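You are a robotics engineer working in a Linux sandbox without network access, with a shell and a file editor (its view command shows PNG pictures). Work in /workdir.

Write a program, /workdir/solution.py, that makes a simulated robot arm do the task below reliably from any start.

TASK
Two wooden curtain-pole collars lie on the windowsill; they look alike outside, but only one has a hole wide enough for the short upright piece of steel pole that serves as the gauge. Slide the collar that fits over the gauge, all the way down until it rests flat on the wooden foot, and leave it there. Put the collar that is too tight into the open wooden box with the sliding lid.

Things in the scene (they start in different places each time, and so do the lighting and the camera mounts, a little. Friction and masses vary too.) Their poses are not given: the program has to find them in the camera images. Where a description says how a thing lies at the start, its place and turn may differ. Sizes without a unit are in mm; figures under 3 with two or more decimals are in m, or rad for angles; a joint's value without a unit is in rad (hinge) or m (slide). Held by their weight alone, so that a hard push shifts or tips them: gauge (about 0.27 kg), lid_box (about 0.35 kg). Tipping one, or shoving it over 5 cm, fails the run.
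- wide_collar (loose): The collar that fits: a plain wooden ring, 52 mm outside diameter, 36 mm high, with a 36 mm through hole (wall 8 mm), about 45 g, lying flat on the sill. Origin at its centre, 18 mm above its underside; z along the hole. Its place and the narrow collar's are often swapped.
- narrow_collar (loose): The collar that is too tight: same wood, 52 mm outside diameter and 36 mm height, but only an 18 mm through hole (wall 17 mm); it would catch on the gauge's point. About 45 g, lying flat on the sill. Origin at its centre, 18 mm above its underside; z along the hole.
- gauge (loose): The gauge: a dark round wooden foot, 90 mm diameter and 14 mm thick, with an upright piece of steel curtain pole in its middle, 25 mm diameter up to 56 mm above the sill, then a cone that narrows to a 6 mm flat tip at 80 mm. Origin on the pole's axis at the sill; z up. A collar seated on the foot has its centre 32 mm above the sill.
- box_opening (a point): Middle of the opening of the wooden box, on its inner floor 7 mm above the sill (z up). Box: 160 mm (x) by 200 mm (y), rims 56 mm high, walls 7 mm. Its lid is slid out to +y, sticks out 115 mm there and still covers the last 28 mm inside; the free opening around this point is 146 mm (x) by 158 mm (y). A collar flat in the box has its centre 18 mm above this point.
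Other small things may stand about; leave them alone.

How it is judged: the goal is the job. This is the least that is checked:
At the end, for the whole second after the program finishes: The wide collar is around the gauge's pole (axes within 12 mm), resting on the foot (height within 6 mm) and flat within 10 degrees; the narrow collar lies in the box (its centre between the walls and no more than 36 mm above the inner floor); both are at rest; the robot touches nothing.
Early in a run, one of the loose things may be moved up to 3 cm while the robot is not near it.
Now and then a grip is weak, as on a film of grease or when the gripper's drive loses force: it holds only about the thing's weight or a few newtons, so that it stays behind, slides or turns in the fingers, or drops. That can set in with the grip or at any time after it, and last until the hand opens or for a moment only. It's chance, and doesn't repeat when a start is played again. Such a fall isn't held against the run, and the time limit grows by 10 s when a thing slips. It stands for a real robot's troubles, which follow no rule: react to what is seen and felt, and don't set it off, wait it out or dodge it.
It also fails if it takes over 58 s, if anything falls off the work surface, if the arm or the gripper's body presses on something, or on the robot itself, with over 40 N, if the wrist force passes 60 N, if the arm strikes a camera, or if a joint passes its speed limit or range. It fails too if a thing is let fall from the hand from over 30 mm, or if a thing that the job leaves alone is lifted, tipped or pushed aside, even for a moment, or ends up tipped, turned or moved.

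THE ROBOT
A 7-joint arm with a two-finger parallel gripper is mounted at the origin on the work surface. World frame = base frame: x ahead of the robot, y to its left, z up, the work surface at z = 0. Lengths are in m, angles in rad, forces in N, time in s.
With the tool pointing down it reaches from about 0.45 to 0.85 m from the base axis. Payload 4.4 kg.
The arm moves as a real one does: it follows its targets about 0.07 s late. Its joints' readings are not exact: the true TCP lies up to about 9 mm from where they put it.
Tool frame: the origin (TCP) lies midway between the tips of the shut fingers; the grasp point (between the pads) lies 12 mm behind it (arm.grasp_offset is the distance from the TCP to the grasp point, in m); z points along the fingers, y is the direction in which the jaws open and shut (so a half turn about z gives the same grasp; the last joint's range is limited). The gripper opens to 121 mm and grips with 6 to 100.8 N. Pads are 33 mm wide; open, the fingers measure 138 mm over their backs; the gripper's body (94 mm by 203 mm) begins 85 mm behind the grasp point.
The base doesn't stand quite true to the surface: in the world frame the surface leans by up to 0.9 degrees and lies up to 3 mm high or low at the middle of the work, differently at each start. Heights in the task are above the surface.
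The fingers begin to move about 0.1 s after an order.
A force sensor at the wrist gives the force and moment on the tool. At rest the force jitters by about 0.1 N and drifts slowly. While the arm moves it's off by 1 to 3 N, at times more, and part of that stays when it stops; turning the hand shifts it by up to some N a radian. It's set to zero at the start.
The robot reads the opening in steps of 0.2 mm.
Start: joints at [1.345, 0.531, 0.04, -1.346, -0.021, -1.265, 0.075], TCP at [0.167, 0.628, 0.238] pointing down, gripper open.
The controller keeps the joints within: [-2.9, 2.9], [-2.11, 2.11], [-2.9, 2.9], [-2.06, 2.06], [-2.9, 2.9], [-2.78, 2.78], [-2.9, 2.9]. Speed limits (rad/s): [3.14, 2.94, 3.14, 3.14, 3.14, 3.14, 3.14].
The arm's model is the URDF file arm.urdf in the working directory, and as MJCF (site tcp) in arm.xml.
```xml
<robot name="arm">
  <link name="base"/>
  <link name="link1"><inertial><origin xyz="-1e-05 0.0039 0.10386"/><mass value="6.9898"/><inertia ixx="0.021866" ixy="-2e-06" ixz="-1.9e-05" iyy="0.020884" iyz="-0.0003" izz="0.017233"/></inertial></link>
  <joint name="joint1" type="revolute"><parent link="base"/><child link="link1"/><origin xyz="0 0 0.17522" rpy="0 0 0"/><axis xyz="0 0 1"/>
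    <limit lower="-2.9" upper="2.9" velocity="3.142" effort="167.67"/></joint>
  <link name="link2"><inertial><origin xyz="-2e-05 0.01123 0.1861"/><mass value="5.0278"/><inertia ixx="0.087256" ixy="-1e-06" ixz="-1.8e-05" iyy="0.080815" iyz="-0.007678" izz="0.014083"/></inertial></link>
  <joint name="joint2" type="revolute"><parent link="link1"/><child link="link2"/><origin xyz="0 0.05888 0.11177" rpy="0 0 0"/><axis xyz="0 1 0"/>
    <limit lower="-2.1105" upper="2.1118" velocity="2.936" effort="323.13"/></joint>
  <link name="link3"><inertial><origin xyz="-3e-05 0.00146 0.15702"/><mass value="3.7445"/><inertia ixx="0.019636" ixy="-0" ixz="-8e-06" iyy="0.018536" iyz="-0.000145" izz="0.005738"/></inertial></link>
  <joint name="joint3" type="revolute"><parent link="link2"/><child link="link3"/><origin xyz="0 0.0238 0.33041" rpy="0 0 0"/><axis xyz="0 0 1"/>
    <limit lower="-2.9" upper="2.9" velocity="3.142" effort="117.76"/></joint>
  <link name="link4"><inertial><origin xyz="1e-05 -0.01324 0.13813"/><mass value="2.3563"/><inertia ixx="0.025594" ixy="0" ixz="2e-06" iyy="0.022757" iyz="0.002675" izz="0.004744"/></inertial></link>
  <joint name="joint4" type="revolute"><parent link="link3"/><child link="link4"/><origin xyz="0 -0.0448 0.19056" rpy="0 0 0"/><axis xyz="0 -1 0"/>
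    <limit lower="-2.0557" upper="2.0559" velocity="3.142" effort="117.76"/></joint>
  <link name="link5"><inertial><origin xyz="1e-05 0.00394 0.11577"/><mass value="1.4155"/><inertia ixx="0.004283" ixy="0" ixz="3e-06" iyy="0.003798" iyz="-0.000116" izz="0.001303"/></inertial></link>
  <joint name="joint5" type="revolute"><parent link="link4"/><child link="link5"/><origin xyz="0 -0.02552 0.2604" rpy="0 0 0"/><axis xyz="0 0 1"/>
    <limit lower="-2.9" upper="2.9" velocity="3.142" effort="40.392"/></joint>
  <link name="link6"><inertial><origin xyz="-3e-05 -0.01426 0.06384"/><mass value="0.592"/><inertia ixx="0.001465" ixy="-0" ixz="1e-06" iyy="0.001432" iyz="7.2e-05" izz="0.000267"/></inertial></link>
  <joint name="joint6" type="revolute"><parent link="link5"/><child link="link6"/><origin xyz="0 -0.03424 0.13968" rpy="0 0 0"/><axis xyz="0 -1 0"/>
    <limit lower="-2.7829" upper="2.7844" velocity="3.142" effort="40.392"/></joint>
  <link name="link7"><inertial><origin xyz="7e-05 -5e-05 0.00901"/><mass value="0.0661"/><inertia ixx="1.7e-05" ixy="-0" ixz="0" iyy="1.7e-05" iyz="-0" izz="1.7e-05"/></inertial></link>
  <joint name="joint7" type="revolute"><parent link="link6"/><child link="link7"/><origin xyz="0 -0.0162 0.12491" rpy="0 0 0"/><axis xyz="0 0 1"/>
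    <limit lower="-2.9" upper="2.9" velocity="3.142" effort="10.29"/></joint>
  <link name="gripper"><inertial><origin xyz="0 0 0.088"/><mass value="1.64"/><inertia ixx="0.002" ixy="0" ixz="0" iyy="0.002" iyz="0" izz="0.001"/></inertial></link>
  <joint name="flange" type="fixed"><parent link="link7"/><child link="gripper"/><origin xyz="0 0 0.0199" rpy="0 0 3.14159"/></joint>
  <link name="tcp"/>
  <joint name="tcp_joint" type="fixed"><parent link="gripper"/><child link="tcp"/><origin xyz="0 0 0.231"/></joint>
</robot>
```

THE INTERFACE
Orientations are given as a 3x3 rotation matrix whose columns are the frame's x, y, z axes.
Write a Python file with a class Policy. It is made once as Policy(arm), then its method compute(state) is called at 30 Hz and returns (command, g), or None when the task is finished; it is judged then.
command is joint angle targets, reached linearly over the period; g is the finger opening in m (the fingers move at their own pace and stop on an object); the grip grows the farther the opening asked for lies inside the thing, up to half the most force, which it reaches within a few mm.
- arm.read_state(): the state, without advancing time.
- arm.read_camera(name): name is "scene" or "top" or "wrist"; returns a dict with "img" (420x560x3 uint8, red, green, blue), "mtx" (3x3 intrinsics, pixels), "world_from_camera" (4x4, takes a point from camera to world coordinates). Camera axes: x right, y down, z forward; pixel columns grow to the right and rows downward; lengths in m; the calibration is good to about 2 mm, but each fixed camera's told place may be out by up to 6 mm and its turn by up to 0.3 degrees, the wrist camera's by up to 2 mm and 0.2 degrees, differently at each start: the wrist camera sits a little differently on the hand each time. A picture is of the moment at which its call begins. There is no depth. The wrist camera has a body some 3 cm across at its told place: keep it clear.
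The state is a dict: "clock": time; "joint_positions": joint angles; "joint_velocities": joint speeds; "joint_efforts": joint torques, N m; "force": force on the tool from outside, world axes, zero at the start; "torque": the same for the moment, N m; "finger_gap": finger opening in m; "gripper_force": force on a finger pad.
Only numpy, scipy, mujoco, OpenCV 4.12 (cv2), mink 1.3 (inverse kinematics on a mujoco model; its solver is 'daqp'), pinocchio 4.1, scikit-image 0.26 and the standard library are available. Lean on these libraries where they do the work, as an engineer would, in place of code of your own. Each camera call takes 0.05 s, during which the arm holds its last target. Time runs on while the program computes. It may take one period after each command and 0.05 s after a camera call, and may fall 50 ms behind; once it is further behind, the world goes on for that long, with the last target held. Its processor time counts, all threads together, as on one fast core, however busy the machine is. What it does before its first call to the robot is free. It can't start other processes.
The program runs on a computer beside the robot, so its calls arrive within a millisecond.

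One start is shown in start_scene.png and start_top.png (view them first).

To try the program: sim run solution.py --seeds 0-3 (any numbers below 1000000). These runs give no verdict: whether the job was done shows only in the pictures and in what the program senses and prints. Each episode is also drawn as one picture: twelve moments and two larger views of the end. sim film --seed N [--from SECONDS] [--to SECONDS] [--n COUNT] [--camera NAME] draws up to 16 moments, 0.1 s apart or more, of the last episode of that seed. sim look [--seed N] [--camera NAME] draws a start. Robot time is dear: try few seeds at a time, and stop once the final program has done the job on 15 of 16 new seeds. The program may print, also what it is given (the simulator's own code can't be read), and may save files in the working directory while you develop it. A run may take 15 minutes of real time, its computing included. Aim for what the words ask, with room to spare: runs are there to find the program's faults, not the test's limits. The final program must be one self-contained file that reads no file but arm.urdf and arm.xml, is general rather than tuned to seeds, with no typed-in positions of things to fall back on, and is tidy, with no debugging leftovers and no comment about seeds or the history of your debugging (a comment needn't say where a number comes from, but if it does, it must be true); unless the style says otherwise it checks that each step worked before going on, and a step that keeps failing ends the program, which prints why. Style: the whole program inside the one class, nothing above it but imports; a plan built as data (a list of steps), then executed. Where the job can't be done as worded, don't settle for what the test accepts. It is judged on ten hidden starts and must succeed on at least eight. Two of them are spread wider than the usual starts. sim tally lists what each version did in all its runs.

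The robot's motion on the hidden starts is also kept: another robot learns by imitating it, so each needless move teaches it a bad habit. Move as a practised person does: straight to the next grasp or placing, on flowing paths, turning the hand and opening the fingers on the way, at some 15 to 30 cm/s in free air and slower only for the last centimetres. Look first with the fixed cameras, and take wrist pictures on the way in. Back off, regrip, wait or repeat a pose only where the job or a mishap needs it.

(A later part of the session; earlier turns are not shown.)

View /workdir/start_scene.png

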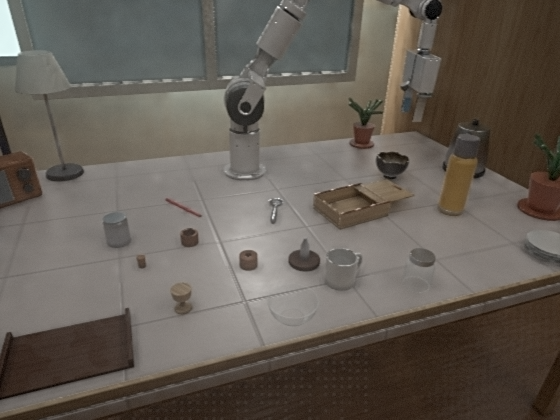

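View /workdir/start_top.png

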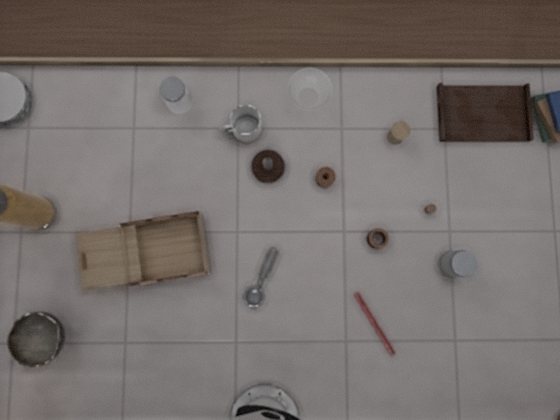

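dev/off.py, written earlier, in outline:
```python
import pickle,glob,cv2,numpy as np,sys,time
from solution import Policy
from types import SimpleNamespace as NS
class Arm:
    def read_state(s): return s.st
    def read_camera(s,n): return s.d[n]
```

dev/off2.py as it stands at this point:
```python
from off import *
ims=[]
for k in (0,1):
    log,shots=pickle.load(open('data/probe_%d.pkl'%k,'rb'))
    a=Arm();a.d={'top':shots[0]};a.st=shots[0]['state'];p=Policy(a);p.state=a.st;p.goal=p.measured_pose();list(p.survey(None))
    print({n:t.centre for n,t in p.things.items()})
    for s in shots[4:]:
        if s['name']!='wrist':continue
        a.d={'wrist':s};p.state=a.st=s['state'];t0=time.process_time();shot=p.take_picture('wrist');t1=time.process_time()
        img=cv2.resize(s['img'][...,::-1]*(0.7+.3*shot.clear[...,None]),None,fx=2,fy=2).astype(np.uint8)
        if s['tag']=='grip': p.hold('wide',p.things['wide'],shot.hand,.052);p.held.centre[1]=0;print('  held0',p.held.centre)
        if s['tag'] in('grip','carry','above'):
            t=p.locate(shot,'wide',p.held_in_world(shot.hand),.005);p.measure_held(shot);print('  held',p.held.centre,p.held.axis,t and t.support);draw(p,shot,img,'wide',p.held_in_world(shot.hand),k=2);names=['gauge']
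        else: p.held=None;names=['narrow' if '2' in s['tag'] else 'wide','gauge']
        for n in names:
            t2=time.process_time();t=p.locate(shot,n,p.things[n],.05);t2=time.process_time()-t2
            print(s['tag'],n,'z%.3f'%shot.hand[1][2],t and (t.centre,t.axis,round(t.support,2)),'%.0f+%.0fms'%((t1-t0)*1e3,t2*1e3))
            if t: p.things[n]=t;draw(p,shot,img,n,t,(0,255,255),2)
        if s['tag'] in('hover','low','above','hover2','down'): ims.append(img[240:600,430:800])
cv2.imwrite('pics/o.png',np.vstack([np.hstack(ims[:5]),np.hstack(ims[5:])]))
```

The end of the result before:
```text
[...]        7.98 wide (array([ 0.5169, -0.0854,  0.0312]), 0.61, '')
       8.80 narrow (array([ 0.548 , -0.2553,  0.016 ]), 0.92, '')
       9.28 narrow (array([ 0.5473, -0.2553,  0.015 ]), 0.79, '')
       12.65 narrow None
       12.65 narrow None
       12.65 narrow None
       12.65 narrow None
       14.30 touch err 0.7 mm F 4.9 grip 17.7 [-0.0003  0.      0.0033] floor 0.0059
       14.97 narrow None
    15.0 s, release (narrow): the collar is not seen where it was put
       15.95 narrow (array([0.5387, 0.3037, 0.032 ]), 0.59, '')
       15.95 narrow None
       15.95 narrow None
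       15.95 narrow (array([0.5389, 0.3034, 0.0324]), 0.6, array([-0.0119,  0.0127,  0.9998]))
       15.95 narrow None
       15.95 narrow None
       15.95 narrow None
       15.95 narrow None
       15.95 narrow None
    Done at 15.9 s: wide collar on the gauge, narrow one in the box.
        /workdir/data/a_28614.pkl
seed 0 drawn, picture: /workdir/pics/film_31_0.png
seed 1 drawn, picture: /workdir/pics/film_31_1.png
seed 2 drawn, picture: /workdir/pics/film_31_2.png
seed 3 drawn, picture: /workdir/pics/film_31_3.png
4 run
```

```bash
cd /workdir; cat > dev/show.py <<'E'
from off import *
def show(fn,n=10):
    log,shots=pickle.load(open(fn,'rb'));ims=[]
    for s in shots:
        if s['name']!='wrist':continue
        a=Arm();p=Policy(a);a.d={'wrist':s};p.state=a.st=s['state'];shot=p.take_picture('wrist')
        img=s['img'][...,::-1].copy()
        for name,t,g in s['fits']:
            if t: draw(p,shot,img,name,NS(**t))
        ims.append(cv2.putText(img[60:300,140:480].copy(),'%.1f'%s['state']['clock'],(5,20),0,.6,(0,255,0)))
    while len(ims)%5: ims.append(ims[0]*0)
    return np.vstack([np.hstack(ims[i:i+5]) for i in range(0,len(ims),5)])
cv2.imwrite('pics/o.png',np.vstack([show(f) for f in sys.argv[1:]]))
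E
python3 dev/show.py data/a_28614.pkl data/a_57550.pkl; cat > dev/tr.py <<'E'
import pickle,sys,numpy as np
np.set_printoptions(precision=4,suppress=True,linewidth=200)
log,shots=pickle.load(open(sys.argv[1],'rb'));a,b=map(float,sys.argv[2:4]);k=int(sys.argv[4]) if len(sys.argv)>4 else 1
for i,(s,r,p,m) in enumerate(log[1:],1):
    v=np.linalg.norm(m[:3]-log[i-1][3][:3])/(s['clock']-log[i-1][0]['clock'])
    if a<s['clock']<b and i%k==0: print('%.2f'%s['clock'],m[:5],'v%.3f'%v,s['force'].round(1),'g%.4f %.4f %.1f'%(r[1],s['finger_gap'],s['gripper_force']))
E
python3 dev/tr.py data/a_57550.pkl 0 18 3;python3 dev/tr.py data/a_28614.pkl 6 7.7
```

View /workdir/pics/o.png

View /workdir/pics/film_31_3.png

```text
0.26 [ 0.1669  0.6282  0.2495  1.3111 -0.0008] v0.000 [ 0.1 -0.  -0. ] g0.0760 0.1210 0.0
0.36 [ 0.1673  0.6277  0.2491  1.3097 -0.0007] v0.019 [-0.7  0.8  0.3] g0.0760 0.1154 0.0
0.46 [ 0.1713  0.622   0.2474  1.298  -0.0013] v0.104 [-1.3  1.4 -0.4] g0.0760 0.1004 0.0
0.56 [ 0.1823  0.6084  0.2454  1.2693 -0.0017] v0.210 [-0.6  1.7  0.3] g0.0760 0.0842 0.0
0.66 [ 0.1986  0.5887  0.243   1.2272 -0.0013] v0.276 [-0.4  1.3  0.1] g0.0760 0.0770 0.0
0.76 [ 0.2167  0.5661  0.2404  1.1793 -0.0009] v0.292 [ 0.2 -0.4 -0.2] g0.0760 0.0762 0.0
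0.86 [ 0.2341  0.5436  0.2374  1.1315 -0.0005] v0.284 [ 0.9 -0.2  0.1] g0.0760 0.0760 0.0
0.96 [ 0.2505  0.5211  0.2342  1.0845 -0.0004] v0.280 [-0.1  0.1  1. ] g0.0760 0.0760 0.0
1.06 [ 0.2665  0.4984  0.231   1.0376 -0.0004] v0.279 [-0.4 -0.3  0.3] g0.0760 0.0760 0.0
1.16 [ 0.282   0.4755  0.2278  0.9907 -0.0004] v0.278 [-0.5 -0.3  0.3] g0.0760 0.0760 0.0
1.26 [ 0.2971  0.4525  0.2245  0.9434 -0.0003] v0.278 [-0.5 -0.7 -0.3] g0.0760 0.0760 0.0
1.36 [ 0.3117  0.4292  0.2213  0.8964 -0.0003] v0.277 [-0.5 -0.4 -1.1] g0.0760 0.0760 0.0
1.46 [ 0.3259  0.4057  0.2181  0.8495 -0.0002] v0.277 [ 0.5  0.4 -1. ] g0.0760 0.0760 0.0
1.56 [ 0.3397  0.382   0.2149  0.8027 -0.0002] v0.276 [-0.1  0.8 -0.4] g0.0760 0.0760 0.0
1.66 [ 0.353   0.3581  0.2116  0.7558 -0.0001] v0.276 [-0.5 -0.2 -0.3] g0.0760 0.0760 0.0
1.76 [ 0.3659  0.334   0.2084  0.709  -0.0001] v0.275 [ 0.6 -0.9 -0.2] g0.0760 0.0760 0.0
1.86 [ 0.3784  0.3097  0.2052  0.6621 -0.    ] v0.275 [-0.1 -0.3 -0.4] g0.0760 0.0760 0.0
1.96 [0.3904 0.2852 0.202  0.6153 0.    ] v0.275 [-0.6 -0.   0.3] g0.0760 0.0760 0.0
2.06 [0.402  0.2605 0.1987 0.5684 0.    ] v0.275 [ 0.3 -0.7 -0.6] g0.0760 0.0760 0.0
2.16 [0.4131 0.2356 0.1955 0.5215 0.0001] v0.275 [ 0.   0.2 -0.1] g0.0760 0.0760 0.0
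2.26 [0.4239 0.2105 0.1928 0.4747 0.0011] v0.275 [-0.2 -0.1  0.1] g0.0760 0.0760 0.0
2.36 [0.4342 0.1852 0.1898 0.4277 0.0016] v0.276 [-0.3  0.4 -0. ] g0.0760 0.0760 0.0
2.46 [0.4441 0.1597 0.1865 0.3809 0.0016] v0.276 [-0.5 -0.4 -0.3] g0.0760 0.0760 0.0
2.56 [0.4534 0.1339 0.1832 0.334  0.0015] v0.277 [ 0.1 -0.1  0.7] g0.0760 0.0760 0.0
2.66 [ 0.4615  0.1076  0.1795  0.287  -0.0001] v0.277 [-1.   0.2 -0.7] g0.0760 0.0760 0.0
2.76 [ 0.4699  0.0815  0.1762  0.2401 -0.0002] v0.277 [-0.   0.8 -1. ] g0.0760 0.0760 0.0
2.86 [ 0.478   0.0552  0.173   0.1932 -0.0002] v0.278 [-0.5  0.3 -0.3] g0.0760 0.0760 0.0
2.96 [ 0.4857  0.0286  0.1698  0.1463 -0.0002] v0.278 [-0.4 -0.3  0.2] g0.0760 0.0760 0.0
3.06 [ 0.4929  0.0019  0.1666  0.0994 -0.0002] v0.279 [-0.6 -0.4  0.3] g0.0760 0.0760 0.0
3.16 [ 0.4997 -0.025   0.1633  0.0524 -0.0001] v0.281 [-0.  -0.4  0.5] g0.0760 0.0760 0.0
3.26 [ 0.5065 -0.0523  0.1601  0.0055  0.001 ] v0.284 [-0.5 -0.4 -0.6] g0.0760 0.0760 0.0
3.36 [ 0.5126 -0.0797  0.1569 -0.0414  0.0017] v0.283 [-0.3 -0.3  0.4] g0.0760 0.0760 0.0
3.46 [ 0.5181 -0.1073  0.1537 -0.0883  0.0016] v0.284 [-0.2  0.2  0.2] g0.0760 0.0760 0.0
3.56 [ 0.5231 -0.1351  0.1504 -0.1352  0.0016] v0.285 [ 0.3  0.4 -0.2] g0.0760 0.0760 0.0
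3.66 [ 0.5277 -0.1631  0.1472 -0.1821  0.0016] v0.286 [-0.5 -0.4 -0.1] g0.0760 0.0760 0.0
3.76 [ 0.5319 -0.1913  0.144  -0.229   0.0016] v0.288 [-0.5  0.4  0.1] g0.0760 0.0760 0.0
3.86 [ 0.5356 -0.2198  0.1408 -0.276   0.0016] v0.289 [-0.2 -0.3  1. ] g0.0760 0.0760 0.0
4.01 [ 0.5398 -0.2625  0.1356 -0.3438  0.002 ] v0.288 [-0.  -3.1 -1.3] g0.0760 0.0760 0.0
4.11 [ 0.5412 -0.2805  0.1334 -0.3748  0.0001] v0.188 [-0.1 -1.7  0.2] g0.0760 0.0760 0.0
4.21 [ 0.5422 -0.2921  0.1305 -0.3922  0.0005] v0.085 [-0.3 -1.5  1.2] g0.0760 0.0760 0.0
4.31 [ 0.5433 -0.2943  0.123  -0.3953  0.002 ] v0.100 [ 0.1 -0.5  1.6] g0.0760 0.0760 0.0
4.41 [ 0.5441 -0.2941  0.1071 -0.3947  0.0041] v0.188 [-1.6 -0.   2.9] g0.0760 0.0760 0.0
4.56 [ 0.5434 -0.2934  0.0747 -0.3942  0.0013] v0.224 [ 0.7 -0.2  0.6] g0.0760 0.0760 0.0
4.66 [ 0.5431 -0.2928  0.0514 -0.3946  0.0002] v0.228 [-0.3 -0.2  0.1] g0.0760 0.0760 0.0
4.76 [ 0.5422 -0.2916  0.0319 -0.3948 -0.0022] v0.175 [-0.   0.  -1.1] g0.0760 0.0760 0.0
4.86 [ 0.5419 -0.2912  0.0202 -0.3946 -0.0034] v0.086 [ 0.1 -0.1 -1.8] g0.0460 0.0760 0.0
4.96 [ 0.5424 -0.2914  0.0173 -0.3943 -0.0021] v0.010 [-0.4 -0.2 -0.7] g0.0460 0.0760 0.0
5.06 [ 0.5428 -0.2915  0.0179 -0.3941 -0.0006] v0.009 [-0.3 -0.  -0. ] g0.0460 0.0658 0.0
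5.16 [ 0.5431 -0.2916  0.0185 -0.3941  0.0004] v0.004 [-0.3  0.  -0.1] g0.0460 0.0520 50.5
5.26 [ 0.5432 -0.2916  0.0186 -0.3941  0.0006] v0.001 [-0.2 -0.1 -0.6] g0.0460 0.0518 50.3
5.36 [ 0.5428 -0.2913  0.0209 -0.395  -0.0005] v0.045 [-0.3  0.  -2. ] g0.0460 0.0518 50.3
5.46 [ 0.5421 -0.291   0.0314 -0.3948 -0.0029] v0.138 [-0.5 -0.2 -2.4] g0.0460 0.0518 50.3
5.56 [ 0.5425 -0.2914  0.0509 -0.3947 -0.0016] v0.218 [-1.1  0.4 -0.8] g0.0460 0.0518 50.3
5.66 [ 0.5433 -0.2918  0.0742 -0.3946  0.0012] v0.234 [-0.4 -0.2 -0.8] g0.0460 0.0518 50.3
5.76 [ 0.5435 -0.2915  0.0969 -0.3941  0.0027] v0.222 [ 0.3 -1.3  0.3] g0.0460 0.0518 50.3
5.86 [ 0.5435 -0.2869  0.1167 -0.3898  0.004 ] v0.194 [-0.5 -2.7  1. ] g0.0460 0.0518 50.3
5.96 [ 0.5441 -0.2735  0.1296 -0.377   0.0059] v0.195 [-0.5 -1.8  1.1] g0.0460 0.0518 50.3
6.06 [ 0.5431 -0.2501  0.1337 -0.3554  0.003 ] v0.262 [-0.9 -1.4  1.5] g0.0460 0.0518 50.3
6.16 [ 0.5422 -0.2217  0.1333 -0.3287  0.0011] v0.291 [-0.2  0.  -0.4] g0.0460 0.0518 50.3
6.26 [ 0.5417 -0.1929  0.133  -0.301   0.0001] v0.286 [-0.3 -1.3 -0.2] g0.0460 0.0518 50.3
6.36 [ 0.5414 -0.1646  0.1329 -0.2739  0.0001] v0.282 [-0.8  0.5 -0.5] g0.0460 0.0518 50.3
6.46 [ 0.5409 -0.1365  0.133  -0.2472  0.0001] v0.281 [-0.   0.1  0. ] g0.0460 0.0518 50.3
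6.56 [ 0.5405 -0.1085  0.133  -0.2206  0.0002] v0.280 [ 0.7 -0.4 -0.8] g0.0460 0.0518 50.3
6.71 [ 0.5402 -0.0712  0.133  -0.1836  0.0002] v0.166 [ 0.6 -1.9 -0.6] g0.0460 0.0518 50.3
6.81 [ 0.5396 -0.0537  0.1321 -0.1678  0.0006] v0.153 [0.9 1.5 0.6] g0.0460 0.0518 50.3
6.91 [ 0.5379 -0.044   0.1294 -0.1611  0.0006] v0.081 [-0.5  0.9  0. ] g0.0519 0.0518 50.3
7.06 [ 0.5363 -0.0416  0.1274 -0.162   0.0002] v0.008 [-0.2  0.1 -0.2] g0.0522 0.0518 50.3
7.16 [ 0.5367 -0.0431  0.1265 -0.1637  0.0013] v0.024 [-0.2 -0.1  0.6] g0.0522 0.0523 16.4
7.26 [ 0.5371 -0.0449  0.1215 -0.1647  0.0028] v0.075 [-0.3 -0.6  1.4] g0.0522 0.0525 11.5
7.36 [ 0.537  -0.0456  0.1088 -0.1654  0.0028] v0.152 [-0.3 -0.   0.9] g0.0521 0.0525 11.8
7.46 [ 0.5361 -0.0457  0.0918 -0.1658  0.0002] v0.173 [-0.1 -0.3 -0.3] g0.0521 0.0525 12.9
7.56 [ 0.5357 -0.0457  0.0751 -0.1657 -0.0012] v0.164 [ 0.2 -0.2  0. ] g0.0520 0.0525 14.0
7.66 [ 0.5356 -0.0457  0.0594 -0.1659 -0.0017] v0.152 [ 0.4 -0.3 -0.5] g0.0520 0.0525 14.8
7.76 [ 0.5352 -0.0457  0.0472 -0.1659 -0.003 ] v0.103 [-0.8 -0.2 -1.7] g0.0520 0.0523 15.6
7.86 [ 0.5352 -0.0456  0.0414 -0.1656 -0.0029] v0.036 [-0.7 -0.4 -1. ] g0.0520 0.0523 16.1
7.96 [ 0.5361 -0.0455  0.0404 -0.1652 -0.0006] v0.010 [-0.2 -0.3 -0.1] g0.0520 0.0523 16.6
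8.06 [ 0.5367 -0.0454  0.04   -0.165   0.0015] v0.009 [-0.2 -0.2  0.2] g0.0519 0.0523 16.9
8.16 [ 0.5367 -0.0453  0.0386 -0.1649  0.0016] v0.017 [-0.2 -0.1 -0.1] g0.0519 0.0523 17.2
8.26 [ 0.5365 -0.0453  0.0367 -0.1649  0.0009] v0.019 [-0.3 -0.1 -0.4] g0.0519 0.0523 17.4
8.36 [ 0.5363 -0.0453  0.035  -0.1648  0.0004] v0.017 [-0.4 -0.1 -0.3] g0.0519 0.0523 17.5
8.46 [ 0.5363 -0.0453  0.034  -0.1645 -0.    ] v0.002 [-3.3  2.2 26.1] g0.0680 0.0523 18.1
8.56 [ 0.5364 -0.0453  0.0342 -0.1645  0.0004] v0.001 [ 0.  -0.2 -0.3] g0.0680 0.0542 0.0
8.66 [ 0.5364 -0.0453  0.0342 -0.1649  0.0004] v0.000 [-0.3 -0.2 -0. ] g0.0680 0.0653 0.0
8.76 [ 0.5357 -0.0453  0.035  -0.166  -0.001 ] v0.025 [ 0.4 -0.1 -1.4] g0.0680 0.0678 0.0
8.86 [ 0.5341 -0.0457  0.0424 -0.1665 -0.0049] v0.107 [-0.8 -0.3 -1.8] g0.0680 0.0680 0.0
8.96 [ 0.5346 -0.0461  0.0595 -0.1668 -0.0038] v0.198 [-0.8 -0.4 -1.3] g0.0680 0.0680 0.0
9.06 [ 0.5354 -0.0461  0.0821 -0.1668 -0.0014] v0.235 [ 0.5 -0.7 -1.5] g0.0680 0.0680 0.0
9.21 [ 0.5364 -0.046   0.1136 -0.1666  0.0021] v0.186 [-0.2  0.  -0.5] g0.0760 0.0680 0.0
9.31 [ 0.5363 -0.0468  0.1282 -0.1673  0.0041] v0.115 [0.7 0.8 1.9] g0.0760 0.0728 0.0
9.41 [ 0.5333 -0.0527  0.1331 -0.1769  0.0045] v0.099 [1.5 1.8 1.3] g0.0760 0.0755 0.0
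9.51 [ 0.524  -0.0673  0.132  -0.201  -0.0006] v0.209 [ 0.1  0.4 -0.6] g0.0760 0.0760 0.0
9.61 [ 0.5116 -0.0895  0.1311 -0.237  -0.0029] v0.272 [ 0.1 -0.3 -0.5] g0.0760 0.0760 0.0
9.71 [ 0.4984 -0.1148  0.1313 -0.2779 -0.0029] v0.287 [ 0.8 -1.1 -0. ] g0.0760 0.0760 0.0
9.81 [ 0.4852 -0.1399  0.1315 -0.3189 -0.0026] v0.283 [ 0.1 -0.6 -0.8] g0.0760 0.0760 0.0
9.91 [ 0.4722 -0.1648  0.1315 -0.3594 -0.0025] v0.281 [-0.1 -0.7  0.1] g0.0760 0.0760 0.0
10.01 [ 0.4591 -0.1896  0.1315 -0.3997 -0.0025] v0.280 [-0.8  0.5  0.8] g0.0760 0.0760 0.0
10.11 [ 0.446  -0.2143  0.1315 -0.4398 -0.0025] v0.280 [-0.1 -0.5 -0.1] g0.0760 0.0760 0.0
10.21 [ 0.4329 -0.239   0.1315 -0.48   -0.0024] v0.280 [-0.3 -0.4 -0. ] g0.0760 0.0760 0.0
10.31 [ 0.4195 -0.2638  0.1316 -0.5201 -0.0016] v0.282 [ 0.1 -0.3 -0.4] g0.0760 0.0760 0.0
10.41 [ 0.4064 -0.2888  0.1318 -0.5597 -0.0009] v0.283 [-0.5 -0.2  0. ] g0.0760 0.0760 0.0
10.51 [ 0.3933 -0.3135  0.1318 -0.5997 -0.001 ] v0.279 [-0.1  0.1  0.2] g0.0760 0.0760 0.0
10.66 [ 0.3758 -0.3461  0.1315 -0.6531 -0.0012] v0.164 [ 0.9  1.6 -0.9] g0.0760 0.0760 0.0
10.76 [ 0.3683 -0.359   0.13   -0.6636 -0.0014] v0.106 [-1.7 -2.6  0.8] g0.0760 0.0760 0.0
10.86 [ 0.3685 -0.358   0.1225 -0.6282  0.0015] v0.117 [-1.1 -2.2  2.1] g0.0760 0.0760 0.0
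10.96 [ 0.3719 -0.3477  0.1066 -0.572   0.0026] v0.218 [-0.7  0.4  3.7] g0.0760 0.0760 0.0
11.11 [ 0.3748 -0.3397  0.0748 -0.5367  0.0011] v0.225 [-0.6  0.3  1.3] g0.0760 0.0760 0.0
11.21 [ 0.375  -0.339   0.0512 -0.5353 -0.0002] v0.233 [ 0.1 -0.4  0.2] g0.0760 0.0760 0.0
11.31 [ 0.3746 -0.3379  0.0307 -0.5354 -0.0031] v0.186 [-0.5 -0.3 -0.9] g0.0760 0.0760 0.0
11.41 [ 0.3742 -0.3373  0.018  -0.5357 -0.0049] v0.096 [-0.2 -0.2 -1.2] g0.0460 0.0760 0.0
11.51 [ 0.3746 -0.3377  0.0144 -0.5358 -0.0035] v0.013 [-0.4 -0.1 -0.7] g0.0460 0.0760 0.0
11.66 [ 0.3755 -0.3382  0.0156 -0.5356  0.0001] v0.012 [-0.4 -0.1  0.3] g0.0460 0.0581 0.0
11.76 [ 0.3757 -0.3384  0.016  -0.5357  0.0011] v0.002 [-0.2 -0.  -0.4] g0.0460 0.0518 50.4
11.86 [ 0.3759 -0.3384  0.0164 -0.5363  0.0017] v0.010 [ 0.3 -0.5 -1.1] g0.0460 0.0518 50.4
11.96 [ 0.3746 -0.3378  0.021  -0.5375 -0.0017] v0.074 [-0.4  0.2 -1.8] g0.0460 0.0518 50.4
12.06 [ 0.374  -0.338   0.0347 -0.5381 -0.0031] v0.169 [-0.5 -0.  -2.2] g0.0460 0.0518 50.4
12.16 [ 0.3744 -0.3386  0.0558 -0.5381 -0.0011] v0.227 [-0.2  0.3 -1.2] g0.0460 0.0518 50.4
12.26 [ 0.375  -0.339   0.079  -0.538   0.0016] v0.230 [ 0.2 -0.7 -0.5] g0.0460 0.0518 50.4
12.36 [ 0.3757 -0.338   0.1013 -0.5394  0.0028] v0.219 [-1.  -0.6 -0. ] g0.0460 0.0518 50.4
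12.46 [ 0.3797 -0.3317  0.1202 -0.5416  0.0045] v0.199 [-0.8 -2.2  0.9] g0.0460 0.0518 50.4
12.56 [ 0.3887 -0.3167  0.1315 -0.5428  0.0064] v0.225 [-0.9 -1.9  1.1] g0.0460 0.0518 50.4
12.66 [ 0.4013 -0.2939  0.1349 -0.5424  0.007 ] v0.284 [ 0.1 -1.4  0.6] g0.0460 0.0518 50.4
12.76 [ 0.4133 -0.2666  0.1342 -0.5411  0.0033] v0.298 [ 0.2 -0.4  0. ] g0.0460 0.0518 50.4
12.86 [ 0.4248 -0.2399  0.1338 -0.54    0.0023] v0.288 [-0.1  1.  -0.4] g0.0460 0.0518 50.4
12.96 [ 0.4353 -0.2135  0.1337 -0.5396  0.0022] v0.283 [ 0.3 -0.7 -0.5] g0.0460 0.0518 50.4
13.06 [ 0.4447 -0.187   0.1337 -0.5395  0.0021] v0.279 [ 0.1 -0.4 -0.2] g0.0460 0.0518 50.4
13.16 [ 0.4529 -0.1606  0.1338 -0.5395  0.0021] v0.277 [ 0.6 -0.3 -0.5] g0.0460 0.0518 50.4
13.26 [ 0.4599 -0.134   0.1338 -0.5395  0.002 ] v0.275 [ 0.   1.2 -0.2] g0.0460 0.0518 50.4
13.36 [ 0.4659 -0.1073  0.1338 -0.5395  0.002 ] v0.273 [-0.  -0.1 -0.8] g0.0460 0.0523 8.6
13.46 [ 0.4708 -0.0805  0.1338 -0.5395  0.0019] v0.272 [ 0.1 -0.6 -0.1] g0.0460 0.0503 50.4
13.56 [ 0.4746 -0.0536  0.1338 -0.5395  0.0018] v0.271 [-0.  -0.1 -0.4] g0.0460 0.0503 50.4
13.66 [ 0.4768 -0.0267  0.1338 -0.5395  0.0017] v0.270 [-0.  -0.5 -0.4] g0.0460 0.0503 50.4
13.76 [ 0.4784  0.0002  0.1339 -0.5394  0.0025] v0.271 [-0.3 -0.7 -0.9] g0.0460 0.0503 50.4
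13.86 [ 0.4792  0.0273  0.1341 -0.5391  0.0031] v0.271 [-0.  -0.7 -1.3] g0.0460 0.0503 50.4
13.96 [ 0.4786  0.0544  0.1341 -0.5387  0.0032] v0.271 [-0.1  0.3 -0.1] g0.0460 0.0503 50.4
14.06 [ 0.4769  0.0817  0.1341 -0.5387  0.0031] v0.275 [-0.  -0.5 -0.1] g0.0460 0.0503 50.4
14.16 [ 0.4741  0.1091  0.1341 -0.5387  0.003 ] v0.277 [ 0.7 -0.4  0.4] g0.0460 0.0503 50.4
14.26 [ 0.4702  0.1367  0.1342 -0.5387  0.0028] v0.279 [-0.2  0.1 -0.4] g0.0460 0.0503 50.4
14.36 [ 0.4652  0.1643  0.1342 -0.5387  0.0027] v0.282 [ 0.1 -0.6 -0.5] g0.0460 0.0503 50.4
14.46 [ 0.4591  0.1921  0.1342 -0.5387  0.0026] v0.285 [-0.2  0.  -0.7] g0.0460 0.0503 50.4
14.56 [ 0.452   0.2197  0.1343 -0.5383  0.0024] v0.283 [-0.6  0.7 -1. ] g0.0460 0.0503 50.4
14.71 [ 0.4418  0.2531  0.1339 -0.5356  0.0012] v0.145 [ 0.5 -0.9 -0.4] g0.0506 0.0503 50.4
14.81 [ 0.4374  0.2653  0.1326 -0.5344  0.0007] v0.101 [-1.   1.5  0.4] g0.0507 0.0508 12.0
14.91 [ 0.4369  0.2693  0.1268 -0.5351  0.0012] v0.082 [-0.7  0.8  1.1] g0.0506 0.0508 4.2
15.01 [ 0.4369  0.2692  0.1143 -0.5359  0.0012] v0.147 [-0.6 -0.2  0.6] g0.0505 0.0508 5.6
15.11 [ 0.4364  0.2685  0.0977 -0.5369  0.0004] v0.170 [-1.1  0.2 -0.2] g0.0504 0.0508 8.7
15.21 [ 0.4362  0.2681  0.0811 -0.5372 -0.    ] v0.164 [ 0.2  0.6 -0.9] g0.0503 0.0508 11.5
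15.31 [ 0.4362  0.268   0.065  -0.5373 -0.0001] v0.159 [-0.5 -0.1 -0.1] g0.0503 0.0506 13.6
15.41 [ 0.4359  0.2678  0.0505 -0.5375 -0.0004] v0.134 [-0.2 -0.3 -0.9] g0.0503 0.0506 15.2
15.51 [ 0.4356  0.2676  0.041  -0.5375 -0.0008] v0.072 [-0.7  0.2 -1.4] g0.0502 0.0506 16.2
15.61 [ 0.4358  0.2679  0.038  -0.5371 -0.0005] v0.015 [-0.5 -0.2 -0.6] g0.0502 0.0506 16.8
15.71 [ 0.4364  0.2686  0.0378 -0.5367  0.0003] v0.009 [-0.1 -0.1 -0.2] g0.0502 0.0506 17.3
15.81 [ 0.4366  0.2688  0.0367 -0.5366  0.0005] v0.014 [-0.2  0.  -0.4] g0.0502 0.0506 17.5
15.91 [ 0.4364  0.2687  0.035  -0.5366  0.0003] v0.019 [-0.2  0.2 -0.3] g0.0502 0.0506 17.7
16.01 [ 0.4362  0.2686  0.0332 -0.5365  0.0001] v0.018 [-0.3 -0.3 -0.3] g0.0502 0.0506 17.8
16.11 [ 0.4362  0.2684  0.0318 -0.5363  0.0002] v0.009 [-3.2  0.6 15. ] g0.0678 0.0506 18.0
16.21 [ 0.4363  0.2684  0.032  -0.5368  0.0002] v0.001 [-0.5 -0.2  0.2] g0.0678 0.0525 0.0
16.31 [ 0.4363  0.2684  0.032  -0.5371  0.0002] v0.000 [-0.3 -0.2  0.3] g0.0678 0.0644 0.0
16.41 [ 0.436   0.2682  0.0323 -0.5377  0.    ] v0.012 [ 0.1  0.  -0.5] g0.0678 0.0673 0.0
16.51 [ 0.4349  0.267   0.0371 -0.5383 -0.0013] v0.076 [-0.4 -0.6 -1.5] g0.0678 0.0678 0.0
16.61 [ 0.4351  0.2667  0.0512 -0.5385 -0.0013] v0.172 [-0.3 -0.  -1.5] g0.0678 0.0678 0.0
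16.71 [ 0.4357  0.2673  0.0725 -0.5382 -0.0006] v0.228 [-0.9 -0.4 -0.7] g0.0678 0.0678 0.0
16.86 [ 0.437   0.2685  0.1057 -0.5381  0.0012] v0.172 [ 0.1  0.1 -0.9] g0.0678 0.0678 0.0
16.96 [ 0.4367  0.2682  0.1234 -0.5375  0.0008] v0.158 [-0.1  0.2  1.5] g0.0678 0.0678 0.0
17.06 [ 0.4371  0.2687  0.1323 -0.5373  0.0015] v0.055 [0.1 0.1 1.5] g0.0678 0.0678 0.0
6.05 [ 0.5182 -0.0839  0.13    0.2707  0.0001] v0.062 [ 0.8  0.6 -0.7] g0.0506 0.0506 16.8
6.08 [ 0.5183 -0.0835  0.1298  0.2706 -0.0002] v0.012 [ 0.1  0.1 -1. ] g0.0506 0.0506 16.8
6.12 [ 0.5183 -0.0834  0.1299  0.2705 -0.0003] v0.003 [ 0.  -0.2 -0.4] g0.0506 0.0506 16.8
6.15 [ 0.5183 -0.0833  0.1298  0.2701 -0.    ] v0.002 [ 0.1 -0.3 -0.5] g0.0506 0.0506 15.8
6.18 [ 0.5183 -0.0832  0.1296  0.2703  0.0005] v0.009 [ 0.1 -0.2  0.4] g0.0460 0.0506 1.9
6.22 [ 0.5183 -0.0832  0.1287  0.2705  0.0015] v0.025 [-0.3 -0.2  0.7] g0.0460 0.0506 1.2
6.25 [ 0.5183 -0.0833  0.1272  0.2706  0.0025] v0.047 [-0.2 -0.1  1. ] g0.0460 0.0506 1.3
6.28 [ 0.5182 -0.0835  0.1248  0.2706  0.0032] v0.072 [0.1 0.  0.9] g0.0460 0.0506 1.5
6.32 [ 0.5181 -0.0836  0.1216  0.2705  0.0036] v0.097 [-0.3 -0.   0.6] g0.0460 0.0503 50.4
6.35 [ 0.5178 -0.0837  0.1175  0.2704  0.0035] v0.121 [-0.2  0.5  0.2] g0.0460 0.0503 50.4
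6.38 [ 0.5176 -0.0838  0.1128  0.2701  0.0032] v0.143 [ 0.1 -0.   0.3] g0.0460 0.0503 50.4
6.42 [ 0.5174 -0.0839  0.1074  0.2699  0.0026] v0.159 [ 0.3  0.1 -0.3] g0.0460 0.0503 50.4
6.45 [ 0.5172 -0.084   0.1018  0.2696  0.0017] v0.171 [ 0.1 -0.4 -0.3] g0.0460 0.0503 50.4
6.48 [ 0.5169 -0.0841  0.0959  0.2693  0.0007] v0.175 [-0.1 -0.3 -0.2] g0.0460 0.0503 50.4
6.52 [ 0.5167 -0.0842  0.0901  0.2691 -0.0003] v0.174 [-0.5 -0.5 -0.9] g0.0460 0.0506 15.9
6.55 [ 0.5165 -0.0843  0.0844  0.2689 -0.0011] v0.171 [-0.3 -0.1 -1. ] g0.0460 0.0506 7.1
6.58 [ 0.5164 -0.0844  0.0789  0.2688 -0.0016] v0.167 [-0.2  0.  -0.4] g0.0460 0.0506 5.8
6.62 [ 0.5163 -0.0844  0.0734  0.2688 -0.0019] v0.164 [ 0.2  0.1 -0.3] g0.0460 0.0506 5.5
6.65 [ 0.5162 -0.0845  0.068   0.2687 -0.0021] v0.162 [ 0.2  0.4 -0.9] g0.0460 0.0506 5.4
6.68 [ 0.5162 -0.0845  0.0627  0.2687 -0.0021] v0.160 [-0.2  0.4 -0.8] g0.0460 0.0506 5.4
6.72 [ 0.5162 -0.0845  0.0574  0.2686 -0.0023] v0.157 [-0.  0. -1.] g0.0460 0.0506 5.4
6.75 [ 0.5161 -0.0845  0.0524  0.2684 -0.0026] v0.151 [ 0.6  0.3 -0.9] g0.0460 0.0506 5.4
6.78 [ 0.5159 -0.0846  0.0478  0.2682 -0.003 ] v0.140 [ 0.5 -0.1 -1.6] g0.0460 0.0506 5.4
6.82 [ 0.5158 -0.0847  0.0437  0.2681 -0.0035] v0.123 [-0.  -0.4 -1.6] g0.0460 0.0506 5.4
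6.85 [ 0.5156 -0.0847  0.0403  0.268  -0.004 ] v0.102 [-0.2 -0.2 -2.1] g0.0460 0.0506 5.4
6.88 [ 0.5156 -0.0848  0.0377  0.268  -0.0042] v0.079 [-0.1 -0.3 -2.1] g0.0460 0.0506 5.4
6.92 [ 0.5156 -0.0848  0.0358  0.2681 -0.0041] v0.055 [ 0.3 -0.3 -1.7] g0.0460 0.0506 5.4
6.95 [ 0.5158 -0.0848  0.0347  0.2682 -0.0037] v0.034 [-0.2 -0.1 -1.7] g0.0460 0.0506 5.4
6.98 [ 0.516  -0.0848  0.0341  0.2685 -0.003 ] v0.019 [-0.  -0.  -1.1] g0.0460 0.0506 5.4
7.02 [ 0.5163 -0.0847  0.0339  0.2687 -0.002 ] v0.011 [-0.  -0.3 -0.7] g0.0460 0.0506 5.4
7.05 [ 0.5167 -0.0846  0.0339  0.269  -0.001 ] v0.011 [ 0.1 -0.2 -0.2] g0.0460 0.0506 5.4
7.08 [ 0.517  -0.0845  0.0338  0.2692  0.    ] v0.010 [ 0.1 -0.3 -0.4] g0.0460 0.0506 5.4
7.12 [ 0.5172 -0.0844  0.0337  0.2693  0.0008] v0.009 [ 0.1 -0.2 -0.5] g0.0460 0.0506 5.4
7.15 [ 0.5174 -0.0844  0.0334  0.2694  0.0014] v0.009 [ 0.3 -0.2 -0.6] g0.0460 0.0506 5.4
7.18 [ 0.5174 -0.0843  0.0331  0.2694  0.0017] v0.012 [ 0.1 -0.2 -0.5] g0.0460 0.0506 5.4
7.22 [ 0.5174 -0.0843  0.0326  0.2694  0.0017] v0.014 [ 0.1 -0.5  0.3] g0.0460 0.0506 5.4
7.25 [ 0.5174 -0.0843  0.0321  0.2694  0.0016] v0.016 [ 0.3 -0.3  0.3] g0.0460 0.0506 5.4
7.28 [ 0.5174 -0.0843  0.0315  0.2694  0.0015] v0.017 [ 0.2 -0.5  0.5] g0.0460 0.0506 5.4
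7.32 [ 0.5173 -0.0843  0.0309  0.2694  0.0013] v0.018 [-0.1 -0.2  0.3] g0.0460 0.0506 5.4
7.35 [ 0.5173 -0.0844  0.0305  0.2694  0.0011] v0.012 [-2.5  3.1 26. ] g0.0663 0.0503 50.4
7.38 [ 0.5173 -0.0844  0.0305  0.2692  0.0011] v0.001 [-1.4  6.3 27.1] g0.0663 0.0503 50.4
7.42 [ 0.5173 -0.0845  0.0306  0.2686  0.0012] v0.004 [0.1 0.7 3.5] g0.0663 0.0503 50.4
7.45 [ 0.5172 -0.0846  0.0307  0.2681  0.0011] v0.005 [-0.  -0.  -0.1] g0.0663 0.0503 50.4
7.48 [ 0.5171 -0.0847  0.0307  0.2681  0.0009] v0.005 [-0.3 -0.5 -0.1] g0.0663 0.0523 0.0
7.52 [ 0.517  -0.0848  0.0307  0.268   0.0006] v0.003 [-0.  -0.1 -0.4] g0.0663 0.0559 0.0
7.55 [ 0.517  -0.0848  0.0307  0.268   0.0005] v0.002 [-0.  -0.2 -0.4] g0.0663 0.0605 0.0
7.58 [ 0.5169 -0.0849  0.0307  0.268   0.0003] v0.002 [ 0.  -0.3 -0.2] g0.0663 0.0634 0.0
7.62 [ 0.5169 -0.085   0.0308  0.2678  0.    ] v0.004 [-0.  -0.1 -0.5] g0.0663 0.0649 0.0
7.65 [ 0.5168 -0.0853  0.0311  0.2675 -0.0003] v0.012 [ 0.2 -0.4 -0.8] g0.0663 0.0656 0.0
7.68 [ 0.5165 -0.0856  0.0318  0.2671 -0.001 ] v0.025 [ 0.2 -0.3 -1.1] g0.0663 0.0661 0.0
```

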